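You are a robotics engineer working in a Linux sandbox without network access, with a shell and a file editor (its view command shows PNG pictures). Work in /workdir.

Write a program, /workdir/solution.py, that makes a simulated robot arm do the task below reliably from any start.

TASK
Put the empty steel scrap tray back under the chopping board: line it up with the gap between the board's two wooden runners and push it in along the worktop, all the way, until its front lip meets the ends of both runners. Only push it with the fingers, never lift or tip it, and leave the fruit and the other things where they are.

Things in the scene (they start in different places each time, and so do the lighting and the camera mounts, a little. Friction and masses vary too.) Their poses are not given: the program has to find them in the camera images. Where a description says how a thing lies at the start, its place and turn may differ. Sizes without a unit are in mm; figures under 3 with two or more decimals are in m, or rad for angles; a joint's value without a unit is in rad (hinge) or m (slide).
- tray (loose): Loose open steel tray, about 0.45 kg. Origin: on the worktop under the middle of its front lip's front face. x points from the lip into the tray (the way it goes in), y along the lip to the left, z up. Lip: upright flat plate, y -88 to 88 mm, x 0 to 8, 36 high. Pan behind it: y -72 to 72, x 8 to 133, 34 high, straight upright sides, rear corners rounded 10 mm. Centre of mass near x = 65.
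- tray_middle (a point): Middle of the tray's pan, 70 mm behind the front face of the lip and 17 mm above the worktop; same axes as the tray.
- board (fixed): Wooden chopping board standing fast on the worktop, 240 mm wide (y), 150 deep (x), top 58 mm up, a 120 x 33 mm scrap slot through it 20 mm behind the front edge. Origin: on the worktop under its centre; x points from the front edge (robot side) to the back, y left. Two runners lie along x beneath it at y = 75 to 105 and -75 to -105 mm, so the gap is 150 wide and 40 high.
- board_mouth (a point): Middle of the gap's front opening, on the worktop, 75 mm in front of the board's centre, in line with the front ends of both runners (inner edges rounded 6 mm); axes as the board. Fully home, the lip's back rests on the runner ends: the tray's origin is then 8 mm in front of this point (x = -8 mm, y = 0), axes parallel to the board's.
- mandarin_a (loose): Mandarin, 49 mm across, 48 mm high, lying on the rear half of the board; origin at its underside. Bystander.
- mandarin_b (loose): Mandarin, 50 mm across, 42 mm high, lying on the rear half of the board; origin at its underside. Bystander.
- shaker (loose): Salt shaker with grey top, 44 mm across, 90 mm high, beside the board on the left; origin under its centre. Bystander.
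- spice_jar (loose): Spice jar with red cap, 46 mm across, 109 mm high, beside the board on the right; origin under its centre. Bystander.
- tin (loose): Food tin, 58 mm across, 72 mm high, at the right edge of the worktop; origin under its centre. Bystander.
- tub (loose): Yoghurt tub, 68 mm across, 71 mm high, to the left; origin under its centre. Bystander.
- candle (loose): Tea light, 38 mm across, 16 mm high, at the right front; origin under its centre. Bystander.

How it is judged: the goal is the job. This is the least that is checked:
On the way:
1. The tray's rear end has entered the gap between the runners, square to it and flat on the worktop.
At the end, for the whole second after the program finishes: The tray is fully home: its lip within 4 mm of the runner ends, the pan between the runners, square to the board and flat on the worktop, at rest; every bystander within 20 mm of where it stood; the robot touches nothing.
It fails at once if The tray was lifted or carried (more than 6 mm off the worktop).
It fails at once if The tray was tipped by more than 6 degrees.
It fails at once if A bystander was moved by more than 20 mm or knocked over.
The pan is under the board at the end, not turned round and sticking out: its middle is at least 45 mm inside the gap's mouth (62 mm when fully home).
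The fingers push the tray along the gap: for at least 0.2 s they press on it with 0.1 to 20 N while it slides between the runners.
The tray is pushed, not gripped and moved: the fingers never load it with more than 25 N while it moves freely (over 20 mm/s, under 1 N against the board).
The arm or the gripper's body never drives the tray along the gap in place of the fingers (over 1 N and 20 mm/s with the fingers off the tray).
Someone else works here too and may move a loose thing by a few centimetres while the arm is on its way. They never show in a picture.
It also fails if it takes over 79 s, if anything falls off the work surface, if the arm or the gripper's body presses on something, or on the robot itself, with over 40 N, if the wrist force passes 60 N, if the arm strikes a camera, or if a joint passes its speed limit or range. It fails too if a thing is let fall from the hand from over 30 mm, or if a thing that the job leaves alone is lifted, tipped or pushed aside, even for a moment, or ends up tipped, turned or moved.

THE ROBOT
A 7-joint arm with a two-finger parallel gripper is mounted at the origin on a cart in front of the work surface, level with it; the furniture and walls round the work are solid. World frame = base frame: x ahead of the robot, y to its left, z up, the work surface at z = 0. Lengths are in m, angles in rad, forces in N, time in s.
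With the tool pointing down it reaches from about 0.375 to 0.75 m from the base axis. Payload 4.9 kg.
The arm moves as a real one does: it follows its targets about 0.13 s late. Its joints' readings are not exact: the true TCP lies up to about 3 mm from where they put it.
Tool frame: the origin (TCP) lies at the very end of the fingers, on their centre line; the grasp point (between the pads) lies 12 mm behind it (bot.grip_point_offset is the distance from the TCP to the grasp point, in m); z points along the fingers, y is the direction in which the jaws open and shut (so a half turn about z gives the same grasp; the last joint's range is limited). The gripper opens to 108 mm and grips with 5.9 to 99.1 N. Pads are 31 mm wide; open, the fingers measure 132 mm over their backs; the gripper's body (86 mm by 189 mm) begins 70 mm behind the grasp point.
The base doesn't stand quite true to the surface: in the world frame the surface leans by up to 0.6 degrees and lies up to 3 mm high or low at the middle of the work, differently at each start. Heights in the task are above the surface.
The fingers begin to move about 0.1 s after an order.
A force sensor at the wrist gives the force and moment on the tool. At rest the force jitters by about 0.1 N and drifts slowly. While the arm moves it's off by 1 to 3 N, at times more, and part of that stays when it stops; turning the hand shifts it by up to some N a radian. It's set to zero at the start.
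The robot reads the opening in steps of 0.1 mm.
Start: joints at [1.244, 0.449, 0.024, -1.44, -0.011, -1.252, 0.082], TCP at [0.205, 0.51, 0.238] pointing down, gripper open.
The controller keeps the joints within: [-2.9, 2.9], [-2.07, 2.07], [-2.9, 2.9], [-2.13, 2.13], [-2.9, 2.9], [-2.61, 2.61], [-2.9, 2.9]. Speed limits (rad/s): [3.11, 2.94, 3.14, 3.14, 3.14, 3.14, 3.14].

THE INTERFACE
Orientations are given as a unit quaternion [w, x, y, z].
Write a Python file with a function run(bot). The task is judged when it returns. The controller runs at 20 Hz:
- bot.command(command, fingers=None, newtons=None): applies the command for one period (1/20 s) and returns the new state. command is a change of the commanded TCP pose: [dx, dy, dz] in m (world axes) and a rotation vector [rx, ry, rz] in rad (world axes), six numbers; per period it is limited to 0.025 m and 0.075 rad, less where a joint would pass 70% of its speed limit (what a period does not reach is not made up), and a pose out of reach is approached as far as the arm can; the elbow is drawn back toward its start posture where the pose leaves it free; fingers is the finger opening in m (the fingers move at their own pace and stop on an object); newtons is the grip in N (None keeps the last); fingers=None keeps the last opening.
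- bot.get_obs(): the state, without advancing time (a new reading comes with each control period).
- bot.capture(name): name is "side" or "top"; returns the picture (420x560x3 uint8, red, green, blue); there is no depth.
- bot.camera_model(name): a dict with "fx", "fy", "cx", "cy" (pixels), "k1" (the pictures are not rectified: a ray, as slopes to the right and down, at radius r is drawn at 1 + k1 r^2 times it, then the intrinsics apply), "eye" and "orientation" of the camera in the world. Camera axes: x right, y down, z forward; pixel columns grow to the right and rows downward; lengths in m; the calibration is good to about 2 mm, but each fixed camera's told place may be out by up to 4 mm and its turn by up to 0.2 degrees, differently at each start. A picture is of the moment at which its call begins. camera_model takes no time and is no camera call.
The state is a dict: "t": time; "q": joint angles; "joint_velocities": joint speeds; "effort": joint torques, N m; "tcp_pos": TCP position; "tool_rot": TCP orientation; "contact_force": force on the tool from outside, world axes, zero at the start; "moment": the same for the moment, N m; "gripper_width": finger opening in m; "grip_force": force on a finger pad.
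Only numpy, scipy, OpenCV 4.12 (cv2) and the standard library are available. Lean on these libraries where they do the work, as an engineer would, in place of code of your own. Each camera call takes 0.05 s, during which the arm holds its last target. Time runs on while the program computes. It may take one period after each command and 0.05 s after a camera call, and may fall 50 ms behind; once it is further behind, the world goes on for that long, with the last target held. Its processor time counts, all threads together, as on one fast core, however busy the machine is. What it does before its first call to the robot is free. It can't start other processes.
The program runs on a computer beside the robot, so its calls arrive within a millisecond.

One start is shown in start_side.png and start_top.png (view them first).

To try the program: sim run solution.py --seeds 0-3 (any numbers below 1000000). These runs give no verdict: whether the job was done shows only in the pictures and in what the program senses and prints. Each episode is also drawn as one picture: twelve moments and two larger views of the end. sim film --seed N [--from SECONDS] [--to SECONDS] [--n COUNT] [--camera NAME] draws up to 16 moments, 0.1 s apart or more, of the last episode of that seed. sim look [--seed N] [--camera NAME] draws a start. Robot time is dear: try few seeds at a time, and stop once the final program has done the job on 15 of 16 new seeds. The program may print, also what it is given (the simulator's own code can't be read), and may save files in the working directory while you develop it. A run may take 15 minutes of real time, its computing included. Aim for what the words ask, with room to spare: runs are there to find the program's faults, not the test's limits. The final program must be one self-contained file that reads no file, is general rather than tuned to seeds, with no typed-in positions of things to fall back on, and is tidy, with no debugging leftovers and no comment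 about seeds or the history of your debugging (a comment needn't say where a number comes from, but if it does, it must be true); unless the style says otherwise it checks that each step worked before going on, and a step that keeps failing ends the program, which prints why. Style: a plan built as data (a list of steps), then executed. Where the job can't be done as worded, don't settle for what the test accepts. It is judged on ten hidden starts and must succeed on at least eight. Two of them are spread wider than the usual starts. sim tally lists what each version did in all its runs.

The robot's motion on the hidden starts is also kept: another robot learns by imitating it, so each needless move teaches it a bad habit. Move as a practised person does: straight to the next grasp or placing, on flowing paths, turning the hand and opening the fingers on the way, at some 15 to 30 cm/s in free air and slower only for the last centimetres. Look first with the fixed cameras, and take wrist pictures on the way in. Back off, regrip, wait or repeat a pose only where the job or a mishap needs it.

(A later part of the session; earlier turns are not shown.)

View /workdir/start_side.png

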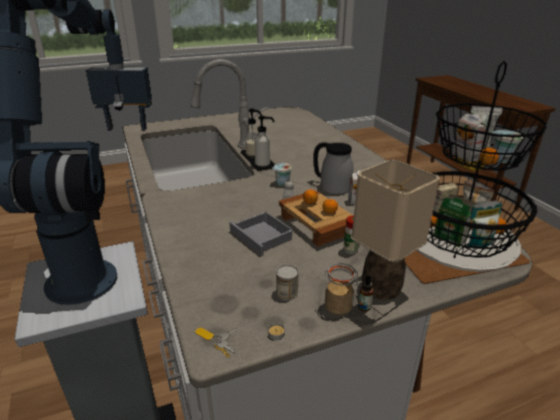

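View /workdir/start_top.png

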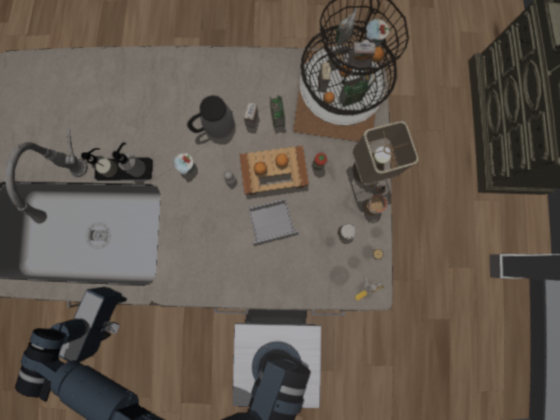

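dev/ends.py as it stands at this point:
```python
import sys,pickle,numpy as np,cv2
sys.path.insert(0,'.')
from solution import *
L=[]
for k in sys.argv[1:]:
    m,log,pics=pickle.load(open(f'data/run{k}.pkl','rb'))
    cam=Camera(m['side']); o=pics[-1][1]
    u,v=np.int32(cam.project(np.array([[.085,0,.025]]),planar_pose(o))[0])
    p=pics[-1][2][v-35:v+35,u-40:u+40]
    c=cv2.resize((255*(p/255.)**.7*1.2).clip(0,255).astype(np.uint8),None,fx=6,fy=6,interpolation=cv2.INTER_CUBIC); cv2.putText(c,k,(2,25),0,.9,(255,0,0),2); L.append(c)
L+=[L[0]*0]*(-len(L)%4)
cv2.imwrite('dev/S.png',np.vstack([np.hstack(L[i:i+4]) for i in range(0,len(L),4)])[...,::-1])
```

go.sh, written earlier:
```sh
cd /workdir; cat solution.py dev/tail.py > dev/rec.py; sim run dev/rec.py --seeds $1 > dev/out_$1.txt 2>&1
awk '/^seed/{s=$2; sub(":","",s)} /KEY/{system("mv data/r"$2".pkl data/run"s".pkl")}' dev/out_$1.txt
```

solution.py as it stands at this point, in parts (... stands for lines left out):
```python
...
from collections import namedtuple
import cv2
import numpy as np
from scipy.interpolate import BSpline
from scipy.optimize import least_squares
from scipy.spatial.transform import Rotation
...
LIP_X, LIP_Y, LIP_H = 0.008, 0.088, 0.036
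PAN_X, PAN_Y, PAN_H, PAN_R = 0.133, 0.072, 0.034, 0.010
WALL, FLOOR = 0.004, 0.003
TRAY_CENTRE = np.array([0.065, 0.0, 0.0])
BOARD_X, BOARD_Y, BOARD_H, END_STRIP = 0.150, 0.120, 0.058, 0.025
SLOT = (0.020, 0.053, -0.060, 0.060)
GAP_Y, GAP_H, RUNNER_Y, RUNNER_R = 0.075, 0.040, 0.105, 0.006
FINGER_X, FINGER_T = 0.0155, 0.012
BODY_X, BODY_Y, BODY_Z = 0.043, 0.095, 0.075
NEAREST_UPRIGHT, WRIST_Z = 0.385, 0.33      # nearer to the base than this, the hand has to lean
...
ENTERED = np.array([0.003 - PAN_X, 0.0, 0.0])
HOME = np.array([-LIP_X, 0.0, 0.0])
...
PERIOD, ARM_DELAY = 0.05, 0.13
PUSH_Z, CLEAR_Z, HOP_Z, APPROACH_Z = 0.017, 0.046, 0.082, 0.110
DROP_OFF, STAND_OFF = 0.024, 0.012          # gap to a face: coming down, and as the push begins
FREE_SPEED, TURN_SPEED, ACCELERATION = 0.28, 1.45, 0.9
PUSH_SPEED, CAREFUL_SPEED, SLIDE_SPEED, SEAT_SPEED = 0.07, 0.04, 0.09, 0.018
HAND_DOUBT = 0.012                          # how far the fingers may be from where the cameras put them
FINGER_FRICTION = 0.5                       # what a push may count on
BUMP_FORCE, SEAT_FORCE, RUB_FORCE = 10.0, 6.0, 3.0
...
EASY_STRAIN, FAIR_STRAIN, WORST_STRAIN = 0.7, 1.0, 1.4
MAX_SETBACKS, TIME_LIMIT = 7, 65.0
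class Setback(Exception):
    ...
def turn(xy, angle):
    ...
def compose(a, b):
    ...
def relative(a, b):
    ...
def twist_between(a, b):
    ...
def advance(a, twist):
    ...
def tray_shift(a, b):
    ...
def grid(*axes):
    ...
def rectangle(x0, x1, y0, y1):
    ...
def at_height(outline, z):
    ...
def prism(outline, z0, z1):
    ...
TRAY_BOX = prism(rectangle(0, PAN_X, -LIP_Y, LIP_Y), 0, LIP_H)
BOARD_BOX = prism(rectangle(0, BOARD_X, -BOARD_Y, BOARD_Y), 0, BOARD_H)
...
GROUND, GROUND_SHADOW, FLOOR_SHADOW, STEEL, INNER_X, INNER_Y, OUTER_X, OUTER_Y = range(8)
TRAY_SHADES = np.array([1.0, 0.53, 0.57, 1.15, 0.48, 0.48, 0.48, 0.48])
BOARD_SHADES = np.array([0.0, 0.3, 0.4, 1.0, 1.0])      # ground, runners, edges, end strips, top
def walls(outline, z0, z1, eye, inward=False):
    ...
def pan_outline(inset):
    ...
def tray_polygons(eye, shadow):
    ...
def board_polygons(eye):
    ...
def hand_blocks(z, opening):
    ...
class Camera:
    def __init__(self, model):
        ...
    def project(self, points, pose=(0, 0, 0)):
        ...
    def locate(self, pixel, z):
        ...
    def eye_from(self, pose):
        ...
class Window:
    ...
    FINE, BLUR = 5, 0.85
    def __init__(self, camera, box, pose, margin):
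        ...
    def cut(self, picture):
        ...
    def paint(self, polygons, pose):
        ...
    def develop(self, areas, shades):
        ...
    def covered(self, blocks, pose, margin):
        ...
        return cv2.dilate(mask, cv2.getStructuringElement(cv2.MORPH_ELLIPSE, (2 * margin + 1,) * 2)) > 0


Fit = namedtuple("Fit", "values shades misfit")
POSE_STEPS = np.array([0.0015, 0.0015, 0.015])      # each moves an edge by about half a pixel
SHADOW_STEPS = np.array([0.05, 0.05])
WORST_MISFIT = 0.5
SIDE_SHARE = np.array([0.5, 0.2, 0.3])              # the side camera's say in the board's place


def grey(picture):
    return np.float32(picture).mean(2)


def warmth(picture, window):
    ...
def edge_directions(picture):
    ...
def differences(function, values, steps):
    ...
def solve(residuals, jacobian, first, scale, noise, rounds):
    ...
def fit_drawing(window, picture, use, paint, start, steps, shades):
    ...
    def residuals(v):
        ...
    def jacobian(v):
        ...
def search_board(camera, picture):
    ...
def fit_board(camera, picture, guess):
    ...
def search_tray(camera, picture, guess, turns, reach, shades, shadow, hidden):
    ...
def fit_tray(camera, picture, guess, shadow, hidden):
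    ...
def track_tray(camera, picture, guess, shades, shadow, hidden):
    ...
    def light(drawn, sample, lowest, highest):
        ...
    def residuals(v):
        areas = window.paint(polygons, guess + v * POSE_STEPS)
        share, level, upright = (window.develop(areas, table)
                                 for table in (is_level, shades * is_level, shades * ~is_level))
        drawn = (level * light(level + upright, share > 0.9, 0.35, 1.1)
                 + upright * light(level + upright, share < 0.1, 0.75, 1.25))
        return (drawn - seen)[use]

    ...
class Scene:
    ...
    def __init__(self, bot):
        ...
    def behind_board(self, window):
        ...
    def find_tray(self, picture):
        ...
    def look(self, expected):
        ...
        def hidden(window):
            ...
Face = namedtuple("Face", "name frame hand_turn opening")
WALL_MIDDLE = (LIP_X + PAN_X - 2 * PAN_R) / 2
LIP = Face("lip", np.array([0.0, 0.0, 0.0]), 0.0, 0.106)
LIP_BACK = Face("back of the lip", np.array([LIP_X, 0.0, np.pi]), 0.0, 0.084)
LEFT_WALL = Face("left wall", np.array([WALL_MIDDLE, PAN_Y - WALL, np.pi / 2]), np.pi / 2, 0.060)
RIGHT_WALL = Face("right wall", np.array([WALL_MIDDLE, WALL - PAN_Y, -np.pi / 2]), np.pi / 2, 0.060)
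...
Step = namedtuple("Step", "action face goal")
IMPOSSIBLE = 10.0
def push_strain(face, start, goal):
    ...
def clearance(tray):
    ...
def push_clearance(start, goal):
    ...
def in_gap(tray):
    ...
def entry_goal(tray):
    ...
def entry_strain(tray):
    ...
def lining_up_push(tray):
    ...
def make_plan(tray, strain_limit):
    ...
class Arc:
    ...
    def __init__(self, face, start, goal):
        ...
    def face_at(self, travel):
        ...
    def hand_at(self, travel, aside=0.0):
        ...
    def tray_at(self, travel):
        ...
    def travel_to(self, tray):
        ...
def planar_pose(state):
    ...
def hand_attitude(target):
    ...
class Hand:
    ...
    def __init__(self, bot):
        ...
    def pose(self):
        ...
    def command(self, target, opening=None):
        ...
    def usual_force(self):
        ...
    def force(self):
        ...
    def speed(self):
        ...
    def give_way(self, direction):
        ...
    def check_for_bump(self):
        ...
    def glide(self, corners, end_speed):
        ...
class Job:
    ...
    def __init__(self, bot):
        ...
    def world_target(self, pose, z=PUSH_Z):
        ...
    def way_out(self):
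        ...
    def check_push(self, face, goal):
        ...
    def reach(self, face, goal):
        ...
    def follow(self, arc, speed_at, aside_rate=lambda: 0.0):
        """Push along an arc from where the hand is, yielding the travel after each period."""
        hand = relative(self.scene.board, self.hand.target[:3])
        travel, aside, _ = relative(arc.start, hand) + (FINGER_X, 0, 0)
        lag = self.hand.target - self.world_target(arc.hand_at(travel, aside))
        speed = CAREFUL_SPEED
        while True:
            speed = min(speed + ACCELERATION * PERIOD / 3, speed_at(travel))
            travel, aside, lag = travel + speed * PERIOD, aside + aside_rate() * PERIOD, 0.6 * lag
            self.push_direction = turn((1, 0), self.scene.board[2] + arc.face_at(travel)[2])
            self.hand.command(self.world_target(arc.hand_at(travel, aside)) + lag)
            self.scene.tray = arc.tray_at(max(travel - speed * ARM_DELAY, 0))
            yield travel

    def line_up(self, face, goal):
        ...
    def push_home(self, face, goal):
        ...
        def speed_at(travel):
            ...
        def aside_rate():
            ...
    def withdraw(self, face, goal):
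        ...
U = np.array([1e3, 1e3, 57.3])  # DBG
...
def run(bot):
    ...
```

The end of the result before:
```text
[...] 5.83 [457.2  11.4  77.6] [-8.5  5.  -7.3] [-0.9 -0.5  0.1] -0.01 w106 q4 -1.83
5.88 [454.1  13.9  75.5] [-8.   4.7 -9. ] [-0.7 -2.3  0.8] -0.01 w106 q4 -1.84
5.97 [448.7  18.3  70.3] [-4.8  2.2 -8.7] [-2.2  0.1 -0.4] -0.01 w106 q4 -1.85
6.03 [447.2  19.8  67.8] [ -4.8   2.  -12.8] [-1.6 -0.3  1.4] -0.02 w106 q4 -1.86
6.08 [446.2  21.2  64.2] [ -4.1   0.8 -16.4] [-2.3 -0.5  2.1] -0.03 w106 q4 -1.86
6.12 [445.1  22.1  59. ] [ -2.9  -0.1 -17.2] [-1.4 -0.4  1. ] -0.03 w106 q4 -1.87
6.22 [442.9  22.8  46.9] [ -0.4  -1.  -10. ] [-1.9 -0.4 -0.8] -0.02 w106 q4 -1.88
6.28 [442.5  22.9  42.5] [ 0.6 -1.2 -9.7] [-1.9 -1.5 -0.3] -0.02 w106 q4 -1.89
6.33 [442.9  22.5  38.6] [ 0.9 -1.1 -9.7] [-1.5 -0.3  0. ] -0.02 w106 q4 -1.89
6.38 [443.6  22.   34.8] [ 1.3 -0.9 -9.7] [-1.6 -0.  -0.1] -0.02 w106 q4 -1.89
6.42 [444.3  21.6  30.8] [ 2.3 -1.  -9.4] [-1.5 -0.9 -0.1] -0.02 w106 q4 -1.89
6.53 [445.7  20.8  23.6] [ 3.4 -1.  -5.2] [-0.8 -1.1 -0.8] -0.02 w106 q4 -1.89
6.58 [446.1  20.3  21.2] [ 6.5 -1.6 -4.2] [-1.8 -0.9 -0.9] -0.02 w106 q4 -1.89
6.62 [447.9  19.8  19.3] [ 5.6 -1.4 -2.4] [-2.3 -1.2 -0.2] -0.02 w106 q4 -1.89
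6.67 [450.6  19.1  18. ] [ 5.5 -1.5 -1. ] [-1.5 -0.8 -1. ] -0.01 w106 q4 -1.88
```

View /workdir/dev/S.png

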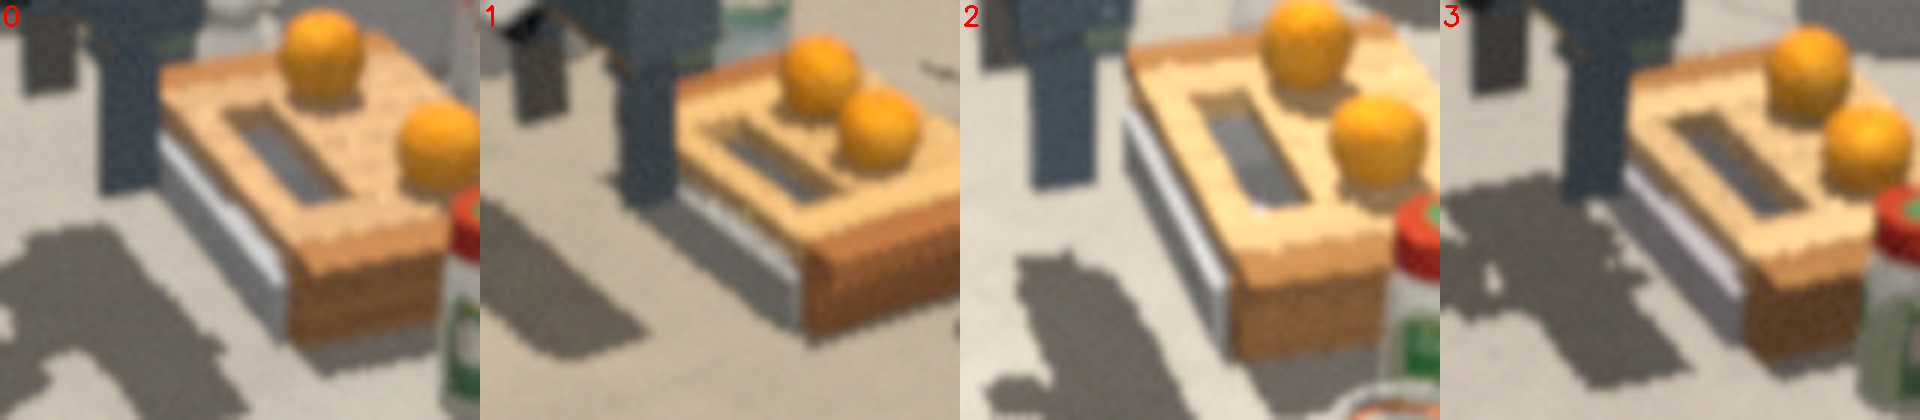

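```bash
cd /workdir; python3 - <<'E'
s=open('solution.py').read()
s=s.replace('''            speed = min(speed + ACCELERATION * PERIOD / 3, speed_at(travel))
''','''            speed = min(speed_at(travel), CAREFUL_SPEED + 3 * max(travel, 0))
''').replace('''        speed = CAREFUL_SPEED
        while True:''','''        while True:''')
s=s.replace("share < 0.1, 0.75, 1.25","share < 0.1, 0.7, 1.5").replace("[0.5, 0.2, 0.3]","[0.5, 0.1, 0.3]")
open('solution.py','w').write(s)
E
bash dev/go.sh 5-10; cat dev/out_5-10.txt; python3 dev/ends.py 5 6 7 8 9 10
```

View /workdir/dev/S.png

```text
seed 5: ran (12.77 s, 0.38 s of it while the program computed)
  peaks (forces smoothed over 0.04 s; joint_speed as a share of its limit): {'wrist_N': 14.73, 'joint_speed': 0.36}
  printed:
    DBG board [689.22  92.6   -5.05] [3.27 5.22 0.34] side [-180.6   -18.78  -13.09] top [-175.25  -16.67  -13.04] [ 0.04 -0.03]
    DBG step reach left wall [-184.5     6.7    -3.27] 0.475
    DBG look 1.98 [-177.93  -17.73  -13.06] 0.12 exp [-177.93  -17.73  -13.06] z 154 1
    DBG look 2.48 [-177.44  -17.85  -13.22] 0.20 exp [-177.93  -17.73  -13.06] z 117 1
    DBG look 2.77 [-177.76  -18.18  -13.11] 0.25 exp [-177.93  -17.73  -13.06] z 91 1
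    DBG step line_up left wall [-184.5     6.7    -3.27] 3.425
    DBG step reach lip [-8.  0.  0.] 4.425
    DBG look 5.17 [-183.1     8.48   -4.13] 0.26 exp [-184.5     6.7    -3.27] z 81 1
    DBG look 5.67 [-183.26    9.09   -3.79] 0.24 exp [-184.5     6.7    -3.27] z 83 1
    DBG look 6.03 [-183.      9.32   -4.08] 0.17 exp [-184.5     6.7    -3.27] z 76 1
    DBG look 6.33 [-183.17    8.91   -3.75] 0.15 exp [-184.5     6.7    -3.27] z 54 1
    DBG look 6.58 [-183.24    8.52   -3.62] 0.14 exp [-184.5     6.7    -3.27] z 32 1
    DBG step push_home lip [-8.  0.  0.] 6.775
    DBG entry [-183.21    8.72   -3.68] 0.1071102002000119
    DBG seated [ 2.75 -2.23  0.04]
    DBG step withdraw lip [-8.  0.  0.] 10.625
    DBG look 11.32 [-4.15  0.73 -1.  ] 0.41 exp [-8.  0.  0.] z 87 1
    The tray is home.
    KEY 19268
seed 6: ran (11.76 s, 0.36 s of it while the program computed)
  peaks (forces smoothed over 0.04 s; joint_speed as a share of its limit): {'wrist_N': 12.42, 'joint_speed': 0.4}
  printed:
    DBG board [635.97 126.35  -2.78] [5.83 6.51 0.09] side [-161.83   24.46   -5.41] top [-160.52   21.82   -4.67] [-0.17  0.05]
    DBG step reach right wall [-161.42    0.71   -0.63] 0.4583
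    DBG look 1.81 [-161.17   23.14   -5.03] 0.11 exp [-161.17   23.14   -5.04] z 159 1
    DBG look 2.31 [-161.22   23.13   -5.05] 0.21 exp [-161.17   23.14   -5.04] z 120 1
    DBG look 2.61 [-161.34   22.94   -5.12] 0.25 exp [-161.17   23.14   -5.04] z 92 1
    DBG step line_up right wall [-161.42    0.71   -0.63] 3.2583
    DBG step reach lip [-8.  0.  0.] 4.0583
    DBG look 4.86 [-162.08    5.99   -1.03] 0.24 exp [-161.42    0.71   -0.63] z 81 1
    DBG look 5.31 [-162.02    4.13   -0.45] 0.21 exp [-161.42    0.71   -0.63] z 82 1
    DBG look 5.66 [-162.27    3.89   -0.32] 0.13 exp [-161.42    0.71   -0.63] z 76 1
    DBG look 5.96 [-162.43    4.18   -0.42] 0.12 exp [-161.42    0.71   -0.63] z 54 1
    DBG look 6.21 [-162.34    4.21   -0.62] 0.13 exp [-161.42    0.71   -0.63] z 31 1
    DBG step push_home lip [-8.  0.  0.] 6.4083
    DBG entry [-162.38    4.2    -0.52] 0.21409924582555565
    DBG seated [-2.36 -3.31 -0.1 ]
    DBG step withdraw lip [-8.  0.  0.] 9.6083
    DBG look 10.31 [-8. -0.  0.] 0.17 exp [-8.  0.  0.] z 86 1
    The tray is home.
    KEY 2746
seed 7: ran (13.16 s, 0.36 s of it while the program computed)
  peaks (forces smoothed over 0.04 s; joint_speed as a share of its limit): {'wrist_N': 13.48, 'joint_speed': 0.37}
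  printed:
    DBG board [661.7  -23.39   8.58] [-4.16  2.19 -0.63] side [-169.98   54.33    7.07] top [-169.17   53.13    6.67] [0.07 0.15]
    DBG step reach right wall [-170.04    0.      0.  ] 0.4583
    DBG look 2.26 [-169.57   53.73    6.87] 0.14 exp [-169.57   53.73    6.87] z 145 1
    DBG look 2.71 [-169.57   53.75    6.87] 0.25 exp [-169.57   53.73    6.87] z 115 1
    DBG look 3.06 [-169.26   53.8     7.09] 0.37 exp [-169.57   53.73    6.87] z 87 1
    DBG step line_up right wall [-170.04    0.      0.  ] 3.7083
    DBG step reach lip [-8.  0.  0.] 5.1083
    DBG look 5.91 [-168.19    2.58    0.12] 0.26 exp [-170.04    0.      0.  ] z 82 1
    DBG look 6.36 [-169.49    3.46    0.13] 0.25 exp [-170.04    0.      0.  ] z 83 1
    DBG look 6.71 [-169.54    1.64    0.54] 0.19 exp [-170.04    0.      0.  ] z 76 1
    DBG look 7.01 [-169.84    1.65    0.62] 0.09 exp [-170.04    0.      0.  ] z 55 1
    DBG look 7.26 [-170.03    1.64    0.43] 0.10 exp [-170.04    0.      0.  ] z 32 1
    DBG step push_home lip [-8.  0.  0.] 7.4583
    DBG entry [-169.94    1.64    0.52] 0.12071024436038727
    DBG seated [ 1.34 -1.44  0.04]
    DBG step withdraw lip [-8.  0.  0.] 11.0083
    DBG look 11.71 [-4.94  3.66 -0.62] 0.27 exp [-8.  0.  0.] z 87 1
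    The tray is home.
    KEY 15295
seed 8: ran (13.11 s, 0.36 s of it while the program computed)
  peaks (forces smoothed over 0.04 s; joint_speed as a share of its limit): {'wrist_N': 10.9, 'joint_speed': 0.34}
  printed:
    DBG board [659.68  23.38   4.96] [ 1.65 -9.07  0.11] side [-158.65  -57.73   -0.2 ] top [-157.24  -59.75   -0.03] [ 0.03 -0.13]
    DBG step reach left wall [-162.94    0.      0.  ] 0.4583
    DBG look 2.26 [-157.94  -58.76   -0.12] 0.09 exp [-157.94  -58.74   -0.12] z 147 1
    DBG look 2.76 [-158.12  -58.46    0.08] 0.14 exp [-157.94  -58.74   -0.12] z 113 1
    DBG look 3.06 [-157.94  -58.74   -0.12] 0.22 exp [-157.94  -58.74   -0.12] z 90 1
    DBG step line_up left wall [-162.94    0.      0.  ] 3.7583
    DBG step reach lip [-8.  0.  0.] 5.1083
    DBG look 5.91 [-162.78    0.47   -0.5 ] 0.24 exp [-162.94    0.      0.  ] z 81 1
    DBG look 6.36 [-163.19    1.33   -0.68] 0.23 exp [-162.94    0.      0.  ] z 82 1
    DBG look 6.71 [-163.34    1.34   -1.1 ] 0.12 exp [-162.94    0.      0.  ] z 76 1
    DBG look 7.01 [-163.42    0.4    -0.45] 0.11 exp [-162.94    0.      0.  ] z 54 1
    DBG look 7.26 [-163.55    0.84   -0.53] 0.11 exp [-162.94    0.      0.  ] z 32 1
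    DBG step push_home lip [-8.  0.  0.] 7.4583
    DBG entry [-163.49    0.62   -0.49] 0.019704166219222084
    DBG seated [ 2.74 -0.89  0.  ]
    DBG step withdraw lip [-8.  0.  0.] 10.9583
    DBG look 11.66 [-1.65  0.39 -2.1 ] 0.45 exp [-8.  0.  0.] z 86 1
    The tray is home.
    KEY 53978
seed 9: ran (13.17 s, 0.32 s of it while the program computed)
  peaks (forces smoothed over 0.04 s; joint_speed as a share of its limit): {'wrist_N': 15.13, 'joint_speed': 0.38}
  printed:
    DBG board [663.43  46.46   6.51] [-11.03  -3.45   0.14] side [-163.63   71.28   11.49] top [-164.68   71.11   11.68] [-0.24 -0.05]
    DBG step reach right wall [-165.48    0.      0.  ] 0.4167
    DBG look 1.97 [-164.15   71.2    11.59] 0.09 exp [-164.15   71.2    11.59] z 152 1
    DBG look 2.42 [-164.15   71.2    11.59] 0.13 exp [-164.15   71.2    11.59] z 120 1
    DBG look 2.77 [-164.66   70.98   11.56] 0.22 exp [-164.15   71.2    11.59] z 89 1
    DBG step line_up right wall [-165.48    0.      0.  ] 3.4167
    DBG step reach lip [-8.  0.  0.] 5.1167
    DBG look 5.87 [-163.66    8.7     0.01] 0.21 exp [-165.48    0.      0.  ] z 80 1
    Planning afresh at reach (lip): the tray is not where it was expected.
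    DBG step reach lip [-8.  0.  0.] 5.9167
    DBG look 5.97 [-163.67    8.71    0.01] 0.21 exp [-163.66    8.7     0.01] z 82 1
    DBG look 6.42 [-163.67    8.7     0.01] 0.17 exp [-163.66    8.7     0.01] z 83 1
    DBG look 6.77 [-164.37    7.93    0.15] 0.14 exp [-163.66    8.7     0.01] z 79 1
    DBG look 7.02 [-164.67    8.39    0.16] 0.13 exp [-163.66    8.7     0.01] z 59 1
    DBG look 7.32 [-164.63    8.24    0.09] 0.14 exp [-163.66    8.7     0.01] z 31 1
    DBG step push_home lip [-8.  0.  0.] 7.5167
    DBG entry [-164.65    8.31    0.12] 0.49008865743721625
    DBG seated [ 2.09  0.43 -0.12]
    DBG step withdraw lip [-8.  0.  0.] 11.0167
    DBG look 11.72 [-8. -0.  0.] 0.20 exp [-8.  0.  0.] z 86 1
    The tray is home.
    KEY 73458
seed 10: ran (12.71 s, 0.26 s of it while the program computed)
  peaks (forces smoothed over 0.04 s; joint_speed as a share of its limit): {'wrist_N': 14.09, 'joint_speed': 0.35}
  printed:
    DBG board [614.21  17.13  -8.02] [ 0.27  5.36 -0.07] side [-169.8   -55.53    9.63] top [-169.81  -58.44    9.75] [0.07 0.05]
    DBG step reach left wall [-170.73    0.      0.  ] 0.3583
    DBG look 1.96 [-169.81  -56.99    9.69] 0.06 exp [-169.81  -56.99    9.69] z 151 1
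    DBG look 2.41 [-169.81  -56.99    9.69] 0.12 exp [-169.81  -56.99    9.69] z 119 1
    DBG look 2.76 [-169.81  -56.99    9.69] 0.19 exp [-169.81  -56.99    9.69] z 89 1
    DBG step line_up left wall [-170.73    0.      0.  ] 3.4083
    DBG step reach lip [-8.  0.  0.] 4.6083
    DBG look 5.41 [-171.76    1.71    0.32] 0.17 exp [-170.73    0.      0.  ] z 81 1
    DBG look 5.86 [-171.16    4.48   -0.3 ] 0.17 exp [-170.73    0.      0.  ] z 82 1
    DBG look 6.21 [-171.64    2.87    0.17] 0.12 exp [-170.73    0.      0.  ] z 76 1
    DBG look 6.51 [-171.47    3.36    0.1 ] 0.11 exp [-170.73    0.      0.  ] z 54 1
    DBG look 6.76 [-171.41    2.85    0.37] 0.10 exp [-170.73    0.      0.  ] z 32 1
    DBG step push_home lip [-8.  0.  0.] 6.9583
    DBG entry [-171.44    3.11    0.24] 0.16700948246416156
    DBG seated [ 1.95 -2.96 -0.07]
    DBG step withdraw lip [-8.  0.  0.] 10.5583
    DBG look 11.26 [-7.07  1.36 -0.13] 0.11 exp [-8.  0.  0.] z 87 1
    The tray is home.
    KEY 36316
seed 5 drawn, picture: /workdir/pics/film_20_5.png
seed 6 drawn, picture: /workdir/pics/film_20_6.png
seed 7 drawn, picture: /workdir/pics/film_20_7.png
seed 8 drawn, picture: /workdir/pics/film_20_8.png
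seed 9 drawn, picture: /workdir/pics/film_20_9.png
seed 10 drawn, picture: /workdir/pics/film_20_10.png
6 run
```

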